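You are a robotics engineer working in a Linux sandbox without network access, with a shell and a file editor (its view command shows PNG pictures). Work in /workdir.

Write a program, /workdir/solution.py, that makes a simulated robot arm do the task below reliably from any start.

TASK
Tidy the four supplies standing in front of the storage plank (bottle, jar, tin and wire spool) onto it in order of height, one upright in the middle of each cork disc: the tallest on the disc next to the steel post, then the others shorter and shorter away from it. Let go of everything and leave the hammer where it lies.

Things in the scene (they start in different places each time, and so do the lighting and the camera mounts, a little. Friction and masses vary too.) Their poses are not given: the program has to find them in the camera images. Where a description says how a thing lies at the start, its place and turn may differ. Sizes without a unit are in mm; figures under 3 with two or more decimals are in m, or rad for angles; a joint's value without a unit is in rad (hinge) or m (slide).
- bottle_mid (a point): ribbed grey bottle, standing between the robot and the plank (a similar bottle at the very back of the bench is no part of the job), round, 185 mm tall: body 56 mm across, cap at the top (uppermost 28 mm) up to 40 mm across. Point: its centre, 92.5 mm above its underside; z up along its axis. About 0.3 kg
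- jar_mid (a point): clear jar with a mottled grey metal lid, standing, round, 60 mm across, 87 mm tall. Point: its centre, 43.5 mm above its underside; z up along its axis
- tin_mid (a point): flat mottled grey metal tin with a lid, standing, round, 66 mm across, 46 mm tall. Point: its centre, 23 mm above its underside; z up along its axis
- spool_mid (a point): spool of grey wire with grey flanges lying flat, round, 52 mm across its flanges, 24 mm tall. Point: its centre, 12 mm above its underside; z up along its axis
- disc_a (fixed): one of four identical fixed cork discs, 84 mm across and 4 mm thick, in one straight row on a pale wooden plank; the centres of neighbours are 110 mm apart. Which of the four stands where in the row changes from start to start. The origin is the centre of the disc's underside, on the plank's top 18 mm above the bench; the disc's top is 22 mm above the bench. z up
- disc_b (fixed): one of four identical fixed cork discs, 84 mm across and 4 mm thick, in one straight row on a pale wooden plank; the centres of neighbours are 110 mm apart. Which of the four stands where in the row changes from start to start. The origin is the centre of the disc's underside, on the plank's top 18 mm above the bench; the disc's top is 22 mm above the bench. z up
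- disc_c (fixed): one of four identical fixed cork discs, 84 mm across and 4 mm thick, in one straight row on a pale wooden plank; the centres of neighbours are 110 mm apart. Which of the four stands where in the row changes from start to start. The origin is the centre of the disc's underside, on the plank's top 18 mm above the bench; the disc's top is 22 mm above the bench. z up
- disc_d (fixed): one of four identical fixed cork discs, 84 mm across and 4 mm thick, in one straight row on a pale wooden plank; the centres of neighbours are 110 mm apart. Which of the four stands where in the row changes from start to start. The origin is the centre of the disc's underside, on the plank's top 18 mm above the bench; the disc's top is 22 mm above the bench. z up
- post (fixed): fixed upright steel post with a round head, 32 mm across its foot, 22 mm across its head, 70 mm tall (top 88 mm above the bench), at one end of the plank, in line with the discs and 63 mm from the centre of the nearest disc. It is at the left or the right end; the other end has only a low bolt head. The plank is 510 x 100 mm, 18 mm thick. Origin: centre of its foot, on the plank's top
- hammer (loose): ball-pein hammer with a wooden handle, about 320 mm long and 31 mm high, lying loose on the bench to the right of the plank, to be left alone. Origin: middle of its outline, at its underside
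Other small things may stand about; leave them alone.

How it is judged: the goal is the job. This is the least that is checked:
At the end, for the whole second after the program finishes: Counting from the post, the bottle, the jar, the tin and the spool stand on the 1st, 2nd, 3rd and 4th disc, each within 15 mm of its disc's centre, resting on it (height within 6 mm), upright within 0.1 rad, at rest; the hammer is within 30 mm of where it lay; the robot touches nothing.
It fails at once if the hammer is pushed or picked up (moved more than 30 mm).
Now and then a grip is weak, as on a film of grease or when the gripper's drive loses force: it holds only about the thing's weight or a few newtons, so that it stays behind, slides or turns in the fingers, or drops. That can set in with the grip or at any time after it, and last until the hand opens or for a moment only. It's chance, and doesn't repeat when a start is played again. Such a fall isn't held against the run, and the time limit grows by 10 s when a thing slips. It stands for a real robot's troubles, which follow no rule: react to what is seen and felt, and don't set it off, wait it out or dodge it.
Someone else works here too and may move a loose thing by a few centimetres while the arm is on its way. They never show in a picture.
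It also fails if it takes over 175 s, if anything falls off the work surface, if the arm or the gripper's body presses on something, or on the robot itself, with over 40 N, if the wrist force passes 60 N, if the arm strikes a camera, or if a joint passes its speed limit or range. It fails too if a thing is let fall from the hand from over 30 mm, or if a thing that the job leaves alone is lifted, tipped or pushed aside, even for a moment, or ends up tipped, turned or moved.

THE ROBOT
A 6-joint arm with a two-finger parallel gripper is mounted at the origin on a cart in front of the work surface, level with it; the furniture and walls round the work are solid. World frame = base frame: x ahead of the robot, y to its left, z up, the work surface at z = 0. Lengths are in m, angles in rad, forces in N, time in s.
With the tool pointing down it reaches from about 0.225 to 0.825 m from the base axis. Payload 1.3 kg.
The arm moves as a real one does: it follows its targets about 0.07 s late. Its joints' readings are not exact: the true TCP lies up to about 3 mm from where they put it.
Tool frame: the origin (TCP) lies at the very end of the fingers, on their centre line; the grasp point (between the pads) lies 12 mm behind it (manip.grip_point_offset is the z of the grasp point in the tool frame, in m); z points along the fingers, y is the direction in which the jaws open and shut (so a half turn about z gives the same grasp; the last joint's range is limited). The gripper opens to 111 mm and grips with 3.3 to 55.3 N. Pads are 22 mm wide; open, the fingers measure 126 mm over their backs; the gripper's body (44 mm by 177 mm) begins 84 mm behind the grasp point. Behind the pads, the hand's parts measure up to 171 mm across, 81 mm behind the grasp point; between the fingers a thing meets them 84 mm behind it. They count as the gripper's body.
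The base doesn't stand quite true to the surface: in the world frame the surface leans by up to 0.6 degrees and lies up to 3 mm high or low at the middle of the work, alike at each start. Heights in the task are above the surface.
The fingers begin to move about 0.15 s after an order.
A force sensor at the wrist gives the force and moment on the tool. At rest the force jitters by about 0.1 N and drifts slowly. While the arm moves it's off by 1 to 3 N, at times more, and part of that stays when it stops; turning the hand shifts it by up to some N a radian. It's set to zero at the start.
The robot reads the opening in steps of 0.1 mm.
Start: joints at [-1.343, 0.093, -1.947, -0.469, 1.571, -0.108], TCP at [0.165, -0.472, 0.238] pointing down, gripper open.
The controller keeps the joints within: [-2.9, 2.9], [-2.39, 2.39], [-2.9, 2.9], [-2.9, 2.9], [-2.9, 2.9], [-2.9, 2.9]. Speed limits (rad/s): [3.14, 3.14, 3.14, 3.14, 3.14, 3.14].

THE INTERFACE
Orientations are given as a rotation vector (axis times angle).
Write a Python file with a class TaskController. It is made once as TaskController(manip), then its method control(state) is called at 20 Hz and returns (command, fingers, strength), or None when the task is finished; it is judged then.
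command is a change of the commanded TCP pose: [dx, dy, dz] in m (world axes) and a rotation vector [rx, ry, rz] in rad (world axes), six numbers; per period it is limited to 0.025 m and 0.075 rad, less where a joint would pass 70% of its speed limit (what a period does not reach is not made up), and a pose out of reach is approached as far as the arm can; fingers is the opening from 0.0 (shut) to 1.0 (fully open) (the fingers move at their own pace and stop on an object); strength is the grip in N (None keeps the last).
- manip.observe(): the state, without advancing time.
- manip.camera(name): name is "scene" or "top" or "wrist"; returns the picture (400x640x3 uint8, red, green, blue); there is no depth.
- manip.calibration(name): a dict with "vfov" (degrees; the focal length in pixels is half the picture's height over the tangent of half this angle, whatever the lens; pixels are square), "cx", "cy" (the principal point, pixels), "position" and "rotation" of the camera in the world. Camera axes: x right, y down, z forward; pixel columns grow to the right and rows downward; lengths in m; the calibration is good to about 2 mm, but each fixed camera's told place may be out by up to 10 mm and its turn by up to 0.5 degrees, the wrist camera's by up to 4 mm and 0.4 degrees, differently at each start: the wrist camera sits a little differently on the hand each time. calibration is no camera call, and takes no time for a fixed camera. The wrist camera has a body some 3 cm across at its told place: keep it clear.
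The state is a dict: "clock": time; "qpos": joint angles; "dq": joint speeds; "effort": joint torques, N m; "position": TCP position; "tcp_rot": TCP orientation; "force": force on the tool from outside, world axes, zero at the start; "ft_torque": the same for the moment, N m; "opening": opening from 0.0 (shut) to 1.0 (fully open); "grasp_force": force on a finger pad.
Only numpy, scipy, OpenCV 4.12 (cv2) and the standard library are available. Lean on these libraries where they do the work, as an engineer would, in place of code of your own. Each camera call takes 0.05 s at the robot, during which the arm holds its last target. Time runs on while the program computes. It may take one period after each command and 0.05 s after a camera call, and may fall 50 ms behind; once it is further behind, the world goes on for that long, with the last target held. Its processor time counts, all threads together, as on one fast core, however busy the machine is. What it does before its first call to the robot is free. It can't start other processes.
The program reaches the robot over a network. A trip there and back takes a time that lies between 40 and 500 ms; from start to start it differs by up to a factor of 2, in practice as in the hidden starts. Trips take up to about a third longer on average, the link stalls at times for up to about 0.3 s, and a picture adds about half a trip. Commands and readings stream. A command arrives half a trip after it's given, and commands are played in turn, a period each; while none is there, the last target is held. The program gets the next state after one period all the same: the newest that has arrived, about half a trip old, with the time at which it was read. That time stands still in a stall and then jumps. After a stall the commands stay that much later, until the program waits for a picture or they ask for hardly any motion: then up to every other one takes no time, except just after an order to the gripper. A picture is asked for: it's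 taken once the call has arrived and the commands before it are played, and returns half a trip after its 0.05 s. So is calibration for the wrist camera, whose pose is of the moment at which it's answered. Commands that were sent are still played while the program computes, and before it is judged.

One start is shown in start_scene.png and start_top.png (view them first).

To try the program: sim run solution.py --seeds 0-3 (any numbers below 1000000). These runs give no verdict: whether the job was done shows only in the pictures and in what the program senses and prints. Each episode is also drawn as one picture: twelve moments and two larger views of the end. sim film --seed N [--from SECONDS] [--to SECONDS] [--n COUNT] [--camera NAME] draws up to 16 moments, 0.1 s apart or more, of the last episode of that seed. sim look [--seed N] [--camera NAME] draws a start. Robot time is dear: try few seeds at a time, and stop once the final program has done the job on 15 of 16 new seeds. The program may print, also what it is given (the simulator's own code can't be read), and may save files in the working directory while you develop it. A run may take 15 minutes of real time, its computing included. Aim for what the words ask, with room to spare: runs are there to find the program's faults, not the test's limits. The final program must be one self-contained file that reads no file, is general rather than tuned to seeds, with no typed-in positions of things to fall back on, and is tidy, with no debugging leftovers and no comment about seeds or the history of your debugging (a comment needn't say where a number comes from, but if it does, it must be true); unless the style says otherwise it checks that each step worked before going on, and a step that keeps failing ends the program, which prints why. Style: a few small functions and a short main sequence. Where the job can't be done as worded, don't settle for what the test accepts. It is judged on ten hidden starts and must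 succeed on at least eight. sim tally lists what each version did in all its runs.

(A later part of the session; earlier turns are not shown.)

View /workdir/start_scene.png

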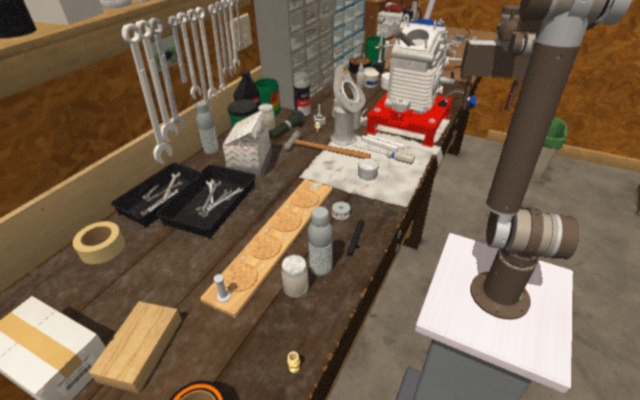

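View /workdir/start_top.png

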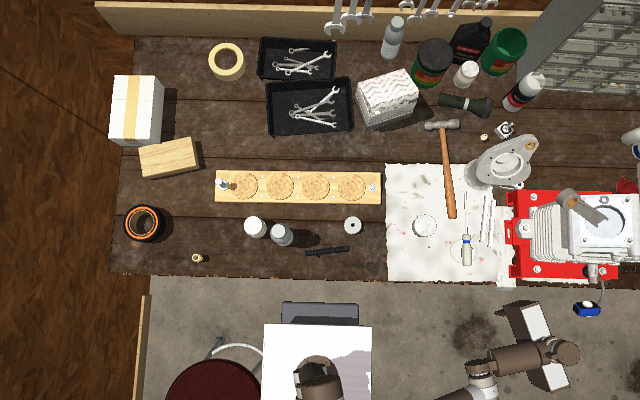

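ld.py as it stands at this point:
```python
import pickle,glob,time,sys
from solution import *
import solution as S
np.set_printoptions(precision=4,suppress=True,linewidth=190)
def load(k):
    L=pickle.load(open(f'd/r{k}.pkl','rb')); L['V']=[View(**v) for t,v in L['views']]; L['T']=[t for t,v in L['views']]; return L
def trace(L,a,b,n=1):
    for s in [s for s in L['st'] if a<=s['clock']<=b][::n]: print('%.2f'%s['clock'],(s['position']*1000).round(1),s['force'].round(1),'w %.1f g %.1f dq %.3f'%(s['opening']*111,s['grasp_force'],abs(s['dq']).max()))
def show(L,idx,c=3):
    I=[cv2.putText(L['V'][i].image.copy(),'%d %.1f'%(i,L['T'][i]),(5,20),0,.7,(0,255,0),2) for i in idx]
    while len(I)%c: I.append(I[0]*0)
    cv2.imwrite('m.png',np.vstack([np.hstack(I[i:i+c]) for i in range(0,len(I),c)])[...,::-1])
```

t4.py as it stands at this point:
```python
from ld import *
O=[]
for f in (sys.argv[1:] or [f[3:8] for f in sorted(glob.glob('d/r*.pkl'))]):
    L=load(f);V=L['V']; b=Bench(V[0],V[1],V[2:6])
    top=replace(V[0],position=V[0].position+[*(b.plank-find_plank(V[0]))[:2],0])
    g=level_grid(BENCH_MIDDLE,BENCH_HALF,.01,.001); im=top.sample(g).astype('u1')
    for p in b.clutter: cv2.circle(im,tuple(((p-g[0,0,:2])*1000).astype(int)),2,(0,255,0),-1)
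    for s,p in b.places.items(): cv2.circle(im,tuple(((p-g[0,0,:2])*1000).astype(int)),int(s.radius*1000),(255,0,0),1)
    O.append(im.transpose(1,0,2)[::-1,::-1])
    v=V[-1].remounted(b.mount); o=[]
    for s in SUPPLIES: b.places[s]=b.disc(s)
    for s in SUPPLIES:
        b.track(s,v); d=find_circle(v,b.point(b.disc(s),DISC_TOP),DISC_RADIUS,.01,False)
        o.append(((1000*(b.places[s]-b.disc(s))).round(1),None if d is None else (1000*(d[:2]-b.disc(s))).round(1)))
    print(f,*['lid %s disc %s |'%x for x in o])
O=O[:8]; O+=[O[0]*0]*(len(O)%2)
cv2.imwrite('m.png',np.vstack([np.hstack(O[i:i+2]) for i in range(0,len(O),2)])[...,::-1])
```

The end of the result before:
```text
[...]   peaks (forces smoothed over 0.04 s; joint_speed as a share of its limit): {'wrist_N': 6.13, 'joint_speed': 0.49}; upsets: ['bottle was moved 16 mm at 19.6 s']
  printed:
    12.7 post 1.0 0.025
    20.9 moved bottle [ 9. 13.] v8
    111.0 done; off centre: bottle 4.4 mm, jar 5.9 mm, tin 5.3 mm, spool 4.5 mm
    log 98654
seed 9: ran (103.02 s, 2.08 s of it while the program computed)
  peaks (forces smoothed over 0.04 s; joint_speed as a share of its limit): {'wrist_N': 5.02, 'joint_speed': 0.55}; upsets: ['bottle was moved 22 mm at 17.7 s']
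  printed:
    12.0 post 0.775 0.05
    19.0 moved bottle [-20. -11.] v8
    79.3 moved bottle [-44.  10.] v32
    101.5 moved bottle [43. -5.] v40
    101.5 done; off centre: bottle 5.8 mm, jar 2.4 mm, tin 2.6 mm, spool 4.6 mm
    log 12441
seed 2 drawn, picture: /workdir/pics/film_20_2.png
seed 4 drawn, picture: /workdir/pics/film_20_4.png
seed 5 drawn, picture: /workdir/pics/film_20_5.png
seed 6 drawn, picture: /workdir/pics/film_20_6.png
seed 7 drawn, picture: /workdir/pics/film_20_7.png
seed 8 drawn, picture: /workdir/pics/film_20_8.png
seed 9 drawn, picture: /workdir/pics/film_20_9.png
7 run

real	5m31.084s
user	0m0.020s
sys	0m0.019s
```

```bash
cd /workdir; grep -B3 "PRINT moved" d/r71494.txt d/r12441.txt; awk '$1>78&&$1<92' d/r11119.txt; grep -h votes d/r*.txt | sort -k4 -n | head -5; python3 - <<'E'
from ld import *
for k in ('22554','52153'):
    L=load(k); s=max(L['st'],key=lambda s:np.linalg.norm(s['force'])); t=s['clock']; trace(L,t-1.2,t+1,2); print('\n'.join(e for e in L['ev'] if abs(float(e.split()[0])-t)<3.5))
L=load('11119'); trace(L,80,87,3)
i=[i for i,t in enumerate(L['T']) if 79<t<91]
M={'V':[load('71494')['V'][22],load('12441')['V'][32]]+[L['V'][j] for j in i],'T':[0,0]+[L['T'][j] for j in i]}
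show(M,range(len(M['V'])))
E
```

View /workdir/m.png

```text
d/r71494.txt-56.9   track v22 bottle [0.6298 0.1092] moved [-4.5  5.2] miss 7.4
d/r71494.txt-56.9     score 0.28 r 0.026
d/r71494.txt-56.9   track v22 jar [0.6208 0.0093] moved [-23.6  15.5] miss 27.5
d/r71494.txt:56.9 PRINT moved jar [-24.  15.] v22
--
d/r71494.txt-106.1   track v38 bottle [0.6342 0.105 ] moved [ 4.4 -4.2] miss 1.8
d/r71494.txt-106.1     score 0.62 r 0.026
d/r71494.txt-106.1   track v38 jar [ 0.6451 -0.0074] moved [ 24.2 -16.8] miss 1.9
d/r71494.txt:106.1 PRINT moved jar [ 24. -17.] v38
--
d/r12441.txt-17.3   track v7 bottle [ 0.4382 -0.026 ] moved [-0.3 -1.8] miss 336.3
d/r12441.txt-19.0     score 0.59 r 0.018
d/r12441.txt-19.0   track v8 bottle [ 0.4185 -0.0373] moved [-19.7 -11.2] miss 355.2
d/r12441.txt:19.0 PRINT moved bottle [-20. -11.] v8
--
d/r12441.txt-75.9   track v31 tin [0.5999 0.0569] moved [1.4 0.8] miss 1.1
d/r12441.txt-79.3     score 0.30 r 0.018
d/r12441.txt-79.3   track v32 bottle [0.5409 0.2858] moved [-44.2   9.7] miss 46.3
d/r12441.txt:79.3 PRINT moved bottle [-44.  10.] v32
--
d/r12441.txt-97.8   track v39 spool [ 0.6072 -0.0527] moved [ 2.5 -0.3] miss 2.0
d/r12441.txt-101.5     score 0.52 r 0.018
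d/r12441.txt-101.5   track v40 bottle [0.5837 0.2813] moved [42.8 -4.5] miss 5.8
d/r12441.txt:101.5 PRINT moved bottle [43. -5.] v40
79.6     score 0.49 r 0.026
79.6   track v32 spool [ 0.4525 -0.2299] moved [ 0.  -0.3] miss 539.7
79.6 straddle spool 1.4398966328953218 [ 0.4526 -0.2293  0.0067  1.4407] err [ 0.2  0.4 -0.7  0.8] w 0.1110
81.0     score 0.49 r 0.026
81.0 lid_in_hand v33 [-0.0009 -0.0001] cpu 0.01
81.0 plan_carry v33 [[ 0.4524 -0.2296  0.0415  1.4399] [ 0.42    0.26    0.0407  1.4399] [ 0.5433  0.3031  0.0405  1.4399]] cpu 0.10
82.4 lid_in_hand v34 None cpu 0.01
82.4 carry spool False [ 0.4526 -0.2288  0.0406  1.4416] err [ 0.1  0.8 -0.9  1.7] w 0.0005
82.4 PRINT the spool slipped
82.4 put_down spool None [ 0.4526 -0.2288  0.0406  1.4416] err [ 0.1  0.8 -0.9  1.7] w 0.0005
84.8     score 0.53 r 0.026
84.8   track v35 spool [ 0.4492 -0.2288] moved [-3.2  0.8] miss 539.2
84.8 look_over spool None [ 0.4523 -0.2294  0.2502  1.44  ] err [-0.1  0.2  0.2  0.1] w 0.0677
87.1     score 0.47 r 0.026
87.1   track v36 spool [ 0.4487 -0.2278] moved [-0.5  1. ] miss 538.3
88.8     score 0.53 r 0.026
88.8   track v37 spool [ 0.4489 -0.2276] moved [0.2 0.2] miss 538.0
88.8 straddle spool 1.4398966328953218 [ 0.4487 -0.2277  0.0067  1.4404] err [ 0.   0.2 -0.7  0.5] w 0.1110
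90.2     score 0.51 r 0.026
90.2 lid_in_hand v38 [-0.0007 -0.0001] cpu 0.01
90.2 plan_carry v38 [[ 0.4487 -0.2278  0.0415  1.4399] [ 0.42    0.26    0.0407  1.4399] [ 0.5432  0.3028  0.0405  1.4399]] cpu 0.08
91.6     score 0.50 r 0.026
91.6 lid_in_hand v39 [-0.0007 -0.0001] cpu 0.01
13.2 votes spool 0.80452913
12.8 votes spool 0.836777
11.5 votes tin 0.880773
12.7 votes bottle 1.1123044
12.0 votes jar 1.1639934
96.77 [ 619.9 -196.2   26.2] [-2.5  0.9  4.4] w 51.3 g 25.0 dq 0.003
96.87 [ 619.8 -196.2   26.2] [-1.5  0.6  4. ] w 51.3 g 25.0 dq 0.003
96.96 [ 619.8 -196.2   26.2] [-0.5  0.1  3.8] w 51.3 g 25.0 dq 0.007
97.07 [ 619.8 -196.2   26.2] [ 1.1 -0.4  2.5] w 51.5 g 8.0 dq 0.011
97.43 [ 614.1 -200.    23.5] [-10.3   2.3  10.7] w 75.0 g 5.7 dq 0.024
97.53 [ 613.9 -200.4   23.8] [-11.    2.7  12.3] w 75.8 g 6.4 dq 0.076
97.62 [ 613.8 -200.4   23.7] [-11.    3.   12.2] w 75.9 g 6.3 dq 0.106
97.73 [ 613.8 -200.4   23.6] [-11.4   2.7  12. ] w 75.9 g 6.3 dq 0.107
97.83 [ 613.8 -200.4   23.7] [-11.3   3.   12.3] w 75.9 g 6.4 dq 0.029
97.93 [ 613.8 -200.3   23.6] [-11.6   2.7  12. ] w 75.9 g 6.4 dq 0.005
98.03 [ 613.8 -200.4   23.6] [-11.3   3.1  12. ] w 75.9 g 6.3 dq 0.017
98.12 [ 613.8 -200.4   23.6] [-11.5   2.8  12. ] w 75.9 g 6.3 dq 0.031
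98.23 [ 613.8 -200.4   23.6] [-11.3   2.9  12.1] w 75.9 g 6.3 dq 0.009
98.33 [ 613.8 -200.4   23.6] [-11.3   3.   12.2] w 75.9 g 6.3 dq 0.013
98.43 [ 613.6 -200.2   23.7] [-4.9  1.2  6.7] w 75.9 g 3.8 dq 0.080
98.53 [ 610.7 -198.    24.8] [-1.3  1.2 -1.5] w 76.0 g 0.0 dq 0.447
98.90 [ 616.6 -197.4   57.6] [-0.4  0.2 -0.4] w 76.0 g 0.0 dq 0.023
99.0 put_down spool None [ 0.6166 -0.1967  0.0573  2.0915] err [-2.  -0.8 -2.4 -2.9] w 0.0760
99.4     score 0.52 r 0.026
99.4   track v38 spool [ 0.6198 -0.1965] moved [ 1.2 -0.7] miss 1.4
3.22 [ 253.6 -333.5  340.6] [ 0.1  0.4 -0.6] w 111.0 g 0.0 dq 0.009
3.50 [ 253.7 -333.7  340.7] [ 0.2  0.3 -0.7] w 111.0 g 0.0 dq 0.005
3.60 [ 253.7 -333.7  340.7] [ 0.3  0.2 -0.8] w 111.0 g 0.0 dq 0.004
3.70 [ 253.7 -333.7  340.7] [ 0.2  0.3 -0.7] w 111.0 g 0.0 dq 0.028
3.80 [ 253.7 -333.9  341.1] [-0.2  0.3 -1.4] w 111.0 g 0.0 dq 0.236
3.90 [ 266.3 -329.9  345.4] [-0.7  0.3 -1.3] w 111.0 g 0.0 dq 0.450
3.97 [ 277.1 -325.9  347.5] [-0.3 -0.5 -1.3] w 111.0 g 0.0 dq 0.575
3.97 [ 277.1 -325.9  347.5] [-0.3 -0.5 -1.3] w 111.0 g 0.0 dq 0.575
4.19 [ 320.8 -306.8  355.1] [ 4.9  4.7 -0.8] w 111.0 g 0.0 dq 0.330
4.30 [ 312.2 -314.7  353.7] [-2.7 -1.4 -2. ] w 111.0 g 0.0 dq 0.263
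4.39 [ 330.3 -307.9  356.1] [-0.3  0.2 -1.5] w 111.0 g 0.0 dq 0.707
4.50 [ 359.3 -298.3  362.1] [-0.1  0.2 -0.9] w 111.0 g 0.0 dq 0.768
4.60 [ 386.4 -288.4  366.9] [ 0.1  0.2 -1.3] w 111.0 g 0.0 dq 0.701
5.07 [ 460.2 -258.7  379.7] [ 0.1  0.6 -0.9] w 111.0 g 0.0 dq 0.051
5.16 [ 460.2 -259.1  379.6] [ 0.   0.4 -0.9] w 111.0 g 0.0 dq 0.010

80.26 [ 452.6 -229.3    6.7] [-0.1 -0.5 -0.5] w 82.1 g 0.0 dq 0.004
80.41 [ 452.6 -229.3    6.7] [ 0.  -0.5 -0.4] w 58.4 g 0.0 dq 0.001
80.55 [ 452.6 -229.3    6.7] [-0.  -0.4 -0.3] w 51.3 g 25.0 dq 0.003
81.22 [ 452.6 -229.3    6.7] [-0.1 -0.4 -0.4] w 51.5 g 11.7 dq 0.002
81.37 [ 452.6 -229.3    6.7] [-0.2 -0.4 -0.3] w 51.5 g 11.7 dq 0.003
81.52 [ 450.1 -227.5    8.3] [ 0.1 -0.4 -3.1] w 51.5 g 11.7 dq 0.223
81.92 [ 451.1 -228.3   39.2] [-0.1 -0.7 -0.6] w 1.1 g 0.0 dq 0.026
82.49 [ 452.6 -228.8   40.7] [-0.1 -0.7 -0.7] w 0.5 g 0.0 dq 0.005
82.64 [ 452.7 -228.9   40.7] [-0.  -0.6 -0.7] w 0.5 g 0.0 dq 0.004
82.79 [ 451.9 -228.3   43.9] [-0.5 -0.2 -1.5] w 0.5 g 0.0 dq 0.237
82.94 [ 452.1 -228.5   63.4] [ 0.5 -0.6 -1.3] w 0.5 g 0.0 dq 0.577
83.08 [ 452.7 -228.8   94. ] [ 0.  -1.2  0. ] w 0.5 g 0.0 dq 0.737
83.24 [ 452.2 -228.6  134.7] [ 0.8 -0.3 -0.5] w 0.5 g 0.0 dq 0.916
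83.38 [ 452.3 -228.8  174.9] [ 0.1 -0.5 -1. ] w 0.5 g 0.0 dq 0.873
83.54 [ 452.4 -228.8  214.4] [-0.  -0.5 -0. ] w 0.5 g 0.0 dq 0.673
83.95 [ 451.8 -228.8  249.2] [ 0.1 -0.4 -1. ] w 0.5 g 0.0 dq 0.013
84.10 [ 451.7 -229.   249.3] [-0.1 -0.5 -0.9] w 0.5 g 0.0 dq 0.013
84.91 [ 452.3 -229.4  250.2] [ 0.1 -0.5 -0.6] w 83.5 g 0.0 dq 0.004
85.06 [ 452.3 -229.4  250.2] [ 0.  -0.5 -0.6] w 106.6 g 0.0 dq 0.002
85.21 [ 453.3 -230.1  249. ] [ 0.1 -0.4 -1. ] w 110.8 g 0.0 dq 0.159
85.36 [ 454.4 -230.8  238.6] [-0.2 -0.9 -0.7] w 111.0 g 0.0 dq 0.329
85.50 [ 454.1 -230.6  218.1] [ 0.4 -0.9 -0.7] w 111.0 g 0.0 dq 0.535
85.66 [ 453.7 -230.4  187.6] [-0.2 -0.7 -1. ] w 111.0 g 0.0 dq 0.679
85.75 [ 453.5 -230.3  167.5] [ 0.3  0.1 -0.8] w 111.0 g 0.0 dq 0.728
85.96 [ 452.  -229.6  120.2] [ 0.7 -0.6 -2. ] w 111.0 g 0.0 dq 0.322
86.11 [ 453.7 -229.6   95.8] [ 0.1  0.7 -0.4] w 111.0 g 0.0 dq 0.592
86.26 [ 452.7 -229.3   68.2] [-0.4 -0.7 -0.8] w 111.0 g 0.0 dq 0.505
86.68 [ 450.6 -229.    39.4] [ 0.1 -0.6 -0.5] w 111.0 g 0.0 dq 0.011
```

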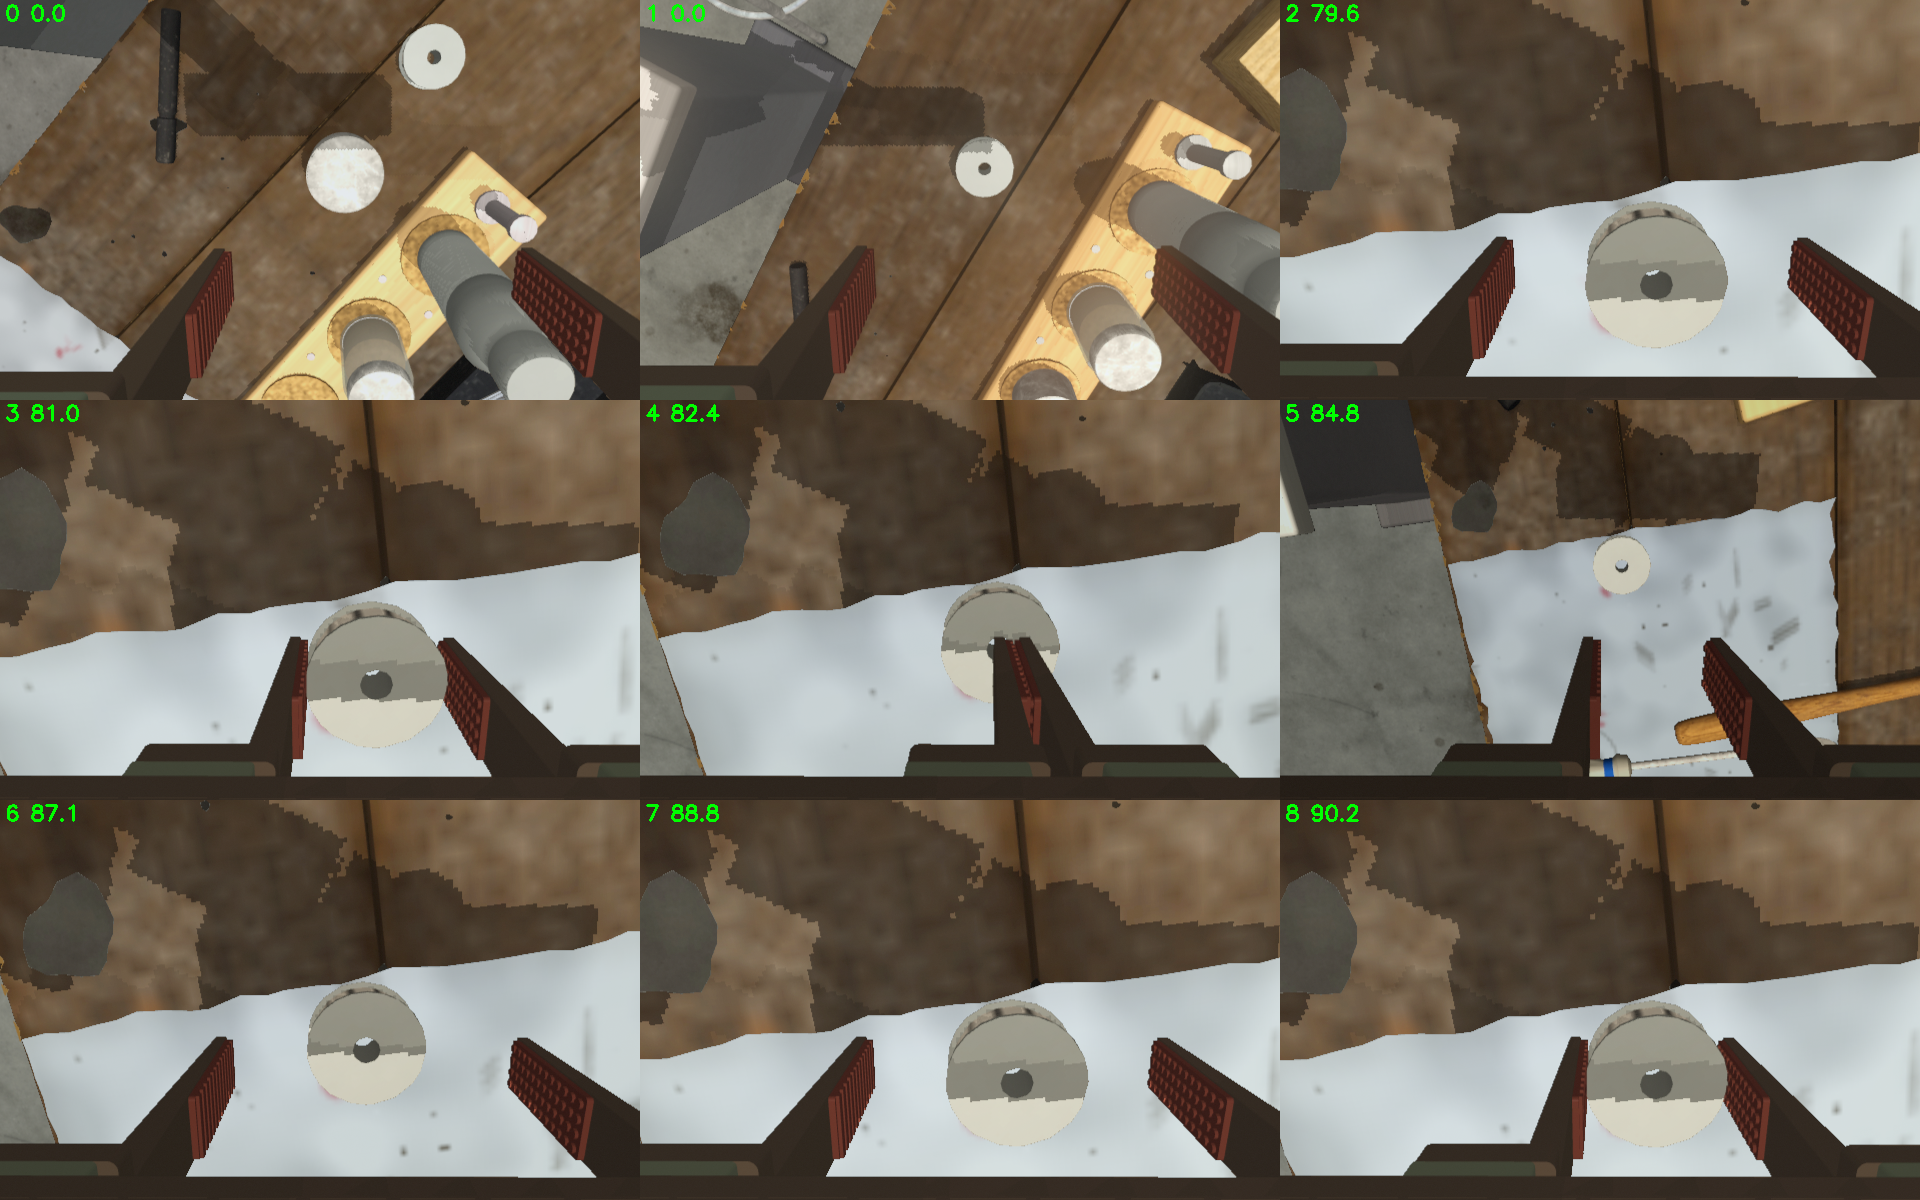

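```bash
cd /workdir; cat > t5.py <<'E'
from ld import *
for f in [f[3:8] for f in sorted(glob.glob('d/r*.pkl'))]:
    L=load(f); st=L['st']; g=np.array([s['grasp_force']>15 for s in st]); a=np.flatnonzero(np.diff(g*1)==1)+3; b=np.flatnonzero(np.diff(g*1)==-1)
    print(f,[e for e in L['ev'] if 'bench' in e][0][:95])
    for i,j in zip(a,b):
        p,q=st[i]['position']*1e3,st[j]['position']*1e3; print('   ',p.round(1),q.round(1),'dz-22 %.1f'%(q[2]-p[2]-22),'fz %.1f'%(st[j]['force'][2]-st[i]['force'][2]),'sink %.1f'%(q[2]-1e3*min(s['position'][2] for s in st[j:j+25])),'fmax %.1f'%max(np.linalg.norm(s['force']) for s in st[j:j+25]))
E
python3 t5.py; python3 t4.py; python3 -c "
from ld import *
trace(load('22554'),93.5,97,2)"
```

```text
11119 12.8 bench [-0.0013  0.0005  0.0002 -0.004  -0.004   0.0064] [-0.0007 -0.0016  0.0001] [0.5724 
    [477.   12.7 157.3] [601.4 -23.1 178.8] dz-22 -0.6 fz 2.6 sink 2.6 fmax 2.5
    [ 502.3 -129.1   54.6] [583.1  86.   76.7] dz-22 0.1 fz 4.0 sink 3.1 fmax 3.6
    [392.8 264.2  17. ] [563.9 195.6  37.9] dz-22 -1.1 fz 4.7 sink 3.7 fmax 4.2
    [ 452.6 -229.3    6.7] [ 452.6 -229.3    6.7] dz-22 -22.0 fz 0.0 sink 0.0 fmax 3.1
    [ 448.9 -227.5    6.7] [544.6 303.7  29.7] dz-22 0.9 fz 5.2 sink 4.1 fmax 8.7
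12441 12.0 bench [-0.0012 -0.0001  0.0007 -0.0022 -0.0057  0.0102] [-0.0013 -0.0021  0.0007] [0.5957 
    [419.4 -36.4 158.9] [585.6 277.4 180.7] dz-22 -0.2 fz 3.4 sink 1.9 fmax 2.4
    [ 491.8 -262.9   56.2] [592.4 165.7  78.8] dz-22 0.5 fz 2.5 sink 2.7 fmax 2.4
    [422.8  93.1  18.5] [599.6  56.1  39.5] dz-22 -1.0 fz 3.6 sink 3.3 fmax 2.7
    [425.4 232.    7.2] [605.9 -52.5  27.4] dz-22 -1.8 fz 3.7 sink 3.0 fmax 3.2
22554 13.2 bench [-0.0023 -0.0051 -0.0012 -0.0024 -0.0018  0.0085] [-0.001   0.003  -0.0006] [ 0.6162
    [583.9 312.4 157.7] [614.7 134.5 179. ] dz-22 -0.8 fz 3.6 sink 3.2 fmax 3.9
    [505.7 -94.2  53.6] [616.5  23.7  75.3] dz-22 -0.3 fz 4.4 sink 3.7 fmax 3.8
    [449.8  37.   17.1] [618.6 -85.8  37.9] dz-22 -1.2 fz 4.6 sink 4.8 fmax 4.0
    [ 405.6 -196.5    5.4] [ 619.8 -196.2   26.2] dz-22 -1.1 fz 4.3 sink 2.8 fmax 16.9
25400 13.6 bench [ 0.001  -0.0005  0.0006  0.0037 -0.0042  0.015 ] [-0.001   0.      0.0007] [0.5881 
    [501.8 -44.  157.9] [636.1 -73.1 179. ] dz-22 -0.9 fz 4.4 sink 4.1 fmax 4.0
    [ 446.3 -168.6   55. ] [604.7  32.4  76.6] dz-22 -0.4 fz 4.3 sink 3.7 fmax 3.9
    [422.6 238.6  18.1] [574.1 138.2  38.9] dz-22 -1.1 fz 6.3 sink 2.9 fmax 5.8
    [443.3  69.5   7. ] [542.2 243.7  29. ] dz-22 0.1 fz 4.8 sink 3.6 fmax 4.2
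52153 11.5 bench [-0.0004 -0.0002 -0.0034  0.0015 -0.0017  0.0148] [-0.0006  0.0069 -0.003 ] [0.6382 
    [ 462.1 -137.2  153.4] [ 617.1 -161.8  174.4] dz-22 -1.0 fz 1.5 sink 2.5 fmax 2.6
    [483.8 277.7  53.3] [631.2 -52.1  73.5] dz-22 -1.8 fz 2.6 sink 2.8 fmax 2.1
    [ 411.7 -250.    12.7] [645.5  56.7  34.2] dz-22 -0.5 fz 3.7 sink 3.4 fmax 2.9
    [514.7 -20.8   3.1] [658.6 165.4  25. ] dz-22 -0.2 fz 3.6 sink 1.0 fmax 6.1
71494 13.1 bench [-0.0007 -0.0038  0.0004 -0.0018 -0.0025  0.0145] [-0.0006  0.0011  0.0009] [ 0.6481
    [436.2 -53.  158.2] [633.5 104.7 179.3] dz-22 -0.8 fz 2.2 sink 2.7 fmax 3.1
    [ 513.6 -132.    55. ] [642.8  -7.3  76.6] dz-22 -0.4 fz 4.1 sink 3.1 fmax 3.4
    [503.8  96.8  18.2] [ 652.8 -116.7   38.9] dz-22 -1.3 fz 5.3 sink 4.9 fmax 4.4
    [490.6 217.4   7.3] [ 661.5 -226.    27.3] dz-22 -2.0 fz 4.6 sink 3.9 fmax 3.9
98654 12.7 bench [-0.0013  0.0001  0.0003  0.0035 -0.0012  0.0064] [-0.0001  0.0058  0.0003] [0.6374 
    [ 466.4 -331.6  155.8] [636.6 215.9 179. ] dz-22 1.1 fz 2.8 sink 2.3 fmax 2.8
    [ 488.4 -124.4   54. ] [638.2 106.4  75.7] dz-22 -0.3 fz 3.9 sink 3.7 fmax 3.5
    [408.1 124.   18.4] [641.1  -3.5  38.9] dz-22 -1.6 fz 4.2 sink 3.9 fmax 4.0
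    [358.5 241.8   8.1] [ 642.6 -113.6   27.6] dz-22 -2.5 fz 2.8 sink 3.3 fmax 3.0
11119 lid [ 1.6 -3.7] disc [0.  1.2] | lid [1.7 2.1] disc [0.1 1.7] | lid [1.5 2.6] disc [-0.5  1.4] | lid [0.9 3.6] disc [-0.6  1.8] |
12441 lid [-2.5  5.3] disc [-0.8  0.7] | lid [-1.   2.3] disc [0.2 0.2] | lid [-0.   2.6] disc [-1.2 -0. ] | lid [2.3 4. ] disc [0.3 0.5] |
22554 lid [2.5 2. ] disc [-0.1 -0.8] | lid [2.  0.3] disc [ 0.1 -1.1] | lid [ 3.4 -0.8] disc [-0.1 -2.3] | lid [ 1.9 -1.5] disc [ 0.1 -2.1] |
25400 lid [1.1 1.3] disc [-0.3 -0.7] | lid [1.4 1.6] disc [-0.  -0.2] | lid [3.  2.1] disc [-0.6  0.5] | lid [2.4 3.1] disc [-0.6  0. ] |
52153 lid [1.1 0.4] disc [-0.6 -1.5] | lid [2.1 1.9] disc [1.2 0.1] | lid [2.8 2.4] disc [-0.4  0.9] | lid [1.1 3.3] disc [-0.2  0.8] |
71494 lid [0.1 1.8] disc [-0.6 -0. ] | lid [ 1.6 -1. ] disc [-0.4 -0.3] | lid [ 2.8 -1.9] disc [-0.1 -0.9] | lid [ 1.3 -1.8] disc [ 0.1 -0.7] |
98654 lid [0.  4.4] disc [0.1 1.7] | lid [-0.4  5.9] disc [0.  1.4] | lid [1.7 5.1] disc [-0.2  1.5] | lid [0.8 4.4] disc [-0.7  0.7] |
93.67 [ 618.3 -195.4   38.7] [-0.2  0.3 -2.8] w 51.3 g 25.0 dq 0.009
93.78 [ 618.3 -195.8   38.8] [-0.2  0.2 -2.9] w 51.3 g 25.0 dq 0.010
93.88 [ 618.6 -196.1   39.1] [-0.2  0.1 -2.6] w 51.3 g 25.0 dq 0.003
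94.23 [ 619.6 -196.5   33.4] [-0.3  0.3 -2.3] w 51.3 g 25.0 dq 0.025
94.33 [ 619.8 -196.5   33.6] [-0.4  0.3 -2.4] w 51.3 g 25.0 dq 0.004
94.42 [ 619.9 -196.5   33.7] [-0.2  0.3 -2.6] w 51.3 g 25.0 dq 0.010
94.54 [ 620.  -196.4   33.7] [-0.4  0.5 -2.6] w 51.3 g 25.0 dq 0.003
94.64 [ 620.2 -196.5   33.7] [ 0.   0.3 -2.2] w 51.3 g 25.0 dq 0.029
94.73 [ 619.2 -196.1   32.2] [-0.2  0.3 -2.6] w 51.3 g 25.0 dq 0.019
94.84 [ 618.8 -195.9   31.3] [-0.5  0.3 -2.6] w 51.3 g 25.0 dq 0.014
94.93 [ 618.7 -195.9   31. ] [-0.2  0.2 -2.2] w 51.3 g 25.0 dq 0.008
95.03 [ 618.6 -195.8   30.5] [-0.2  0.2 -2.5] w 51.3 g 25.0 dq 0.009
95.14 [ 618.6 -195.8   30.1] [-0.3  0.3 -2.5] w 51.3 g 25.0 dq 0.009
95.22 [ 618.5 -195.8   29.7] [-0.3  0.4 -2.4] w 51.3 g 25.0 dq 0.010
95.34 [ 618.5 -195.7   29.2] [-0.4  0.4 -2.5] w 51.3 g 25.0 dq 0.011
95.44 [ 618.5 -195.8   28.8] [-0.2  0.5 -2.6] w 51.3 g 25.0 dq 0.008
95.54 [ 618.5 -195.7   28.4] [-0.2  0.6 -2.4] w 51.3 g 25.0 dq 0.012
95.62 [ 618.5 -195.7   28.1] [-0.3  0.4 -2.5] w 51.3 g 25.0 dq 0.010
95.74 [ 618.5 -195.7   27.6] [-0.4  0.2 -2.6] w 51.3 g 25.0 dq 0.008
95.84 [ 618.5 -195.7   27.2] [-0.3  0.2 -2.6] w 51.3 g 25.0 dq 0.013
95.94 [ 618.5 -195.7   26.8] [-0.3  0.3 -2.5] w 51.3 g 25.0 dq 0.011
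96.04 [ 618.5 -195.7   26.4] [-0.4  0.3 -2.6] w 51.3 g 25.0 dq 0.009
96.14 [ 618.7 -195.8   26.3] [-0.6  0.3 -1.8] w 51.3 g 25.0 dq 0.007
96.23 [ 618.9 -195.9   26.3] [-0.7  0.3 -0.9] w 51.3 g 25.0 dq 0.013
96.33 [ 619.2 -196.    26.3] [-1.   0.3 -0.1] w 51.3 g 25.0 dq 0.016
96.43 [ 619.4 -196.    26.3] [-1.5  0.7  1.4] w 51.3 g 25.0 dq 0.010
96.82 [ 619.8 -196.2   26.2] [-2.   0.7  4.3] w 51.3 g 25.0 dq 0.011
96.91 [ 619.8 -196.2   26.2] [-1.   0.2  4. ] w 51.3 g 25.0 dq 0.006
```

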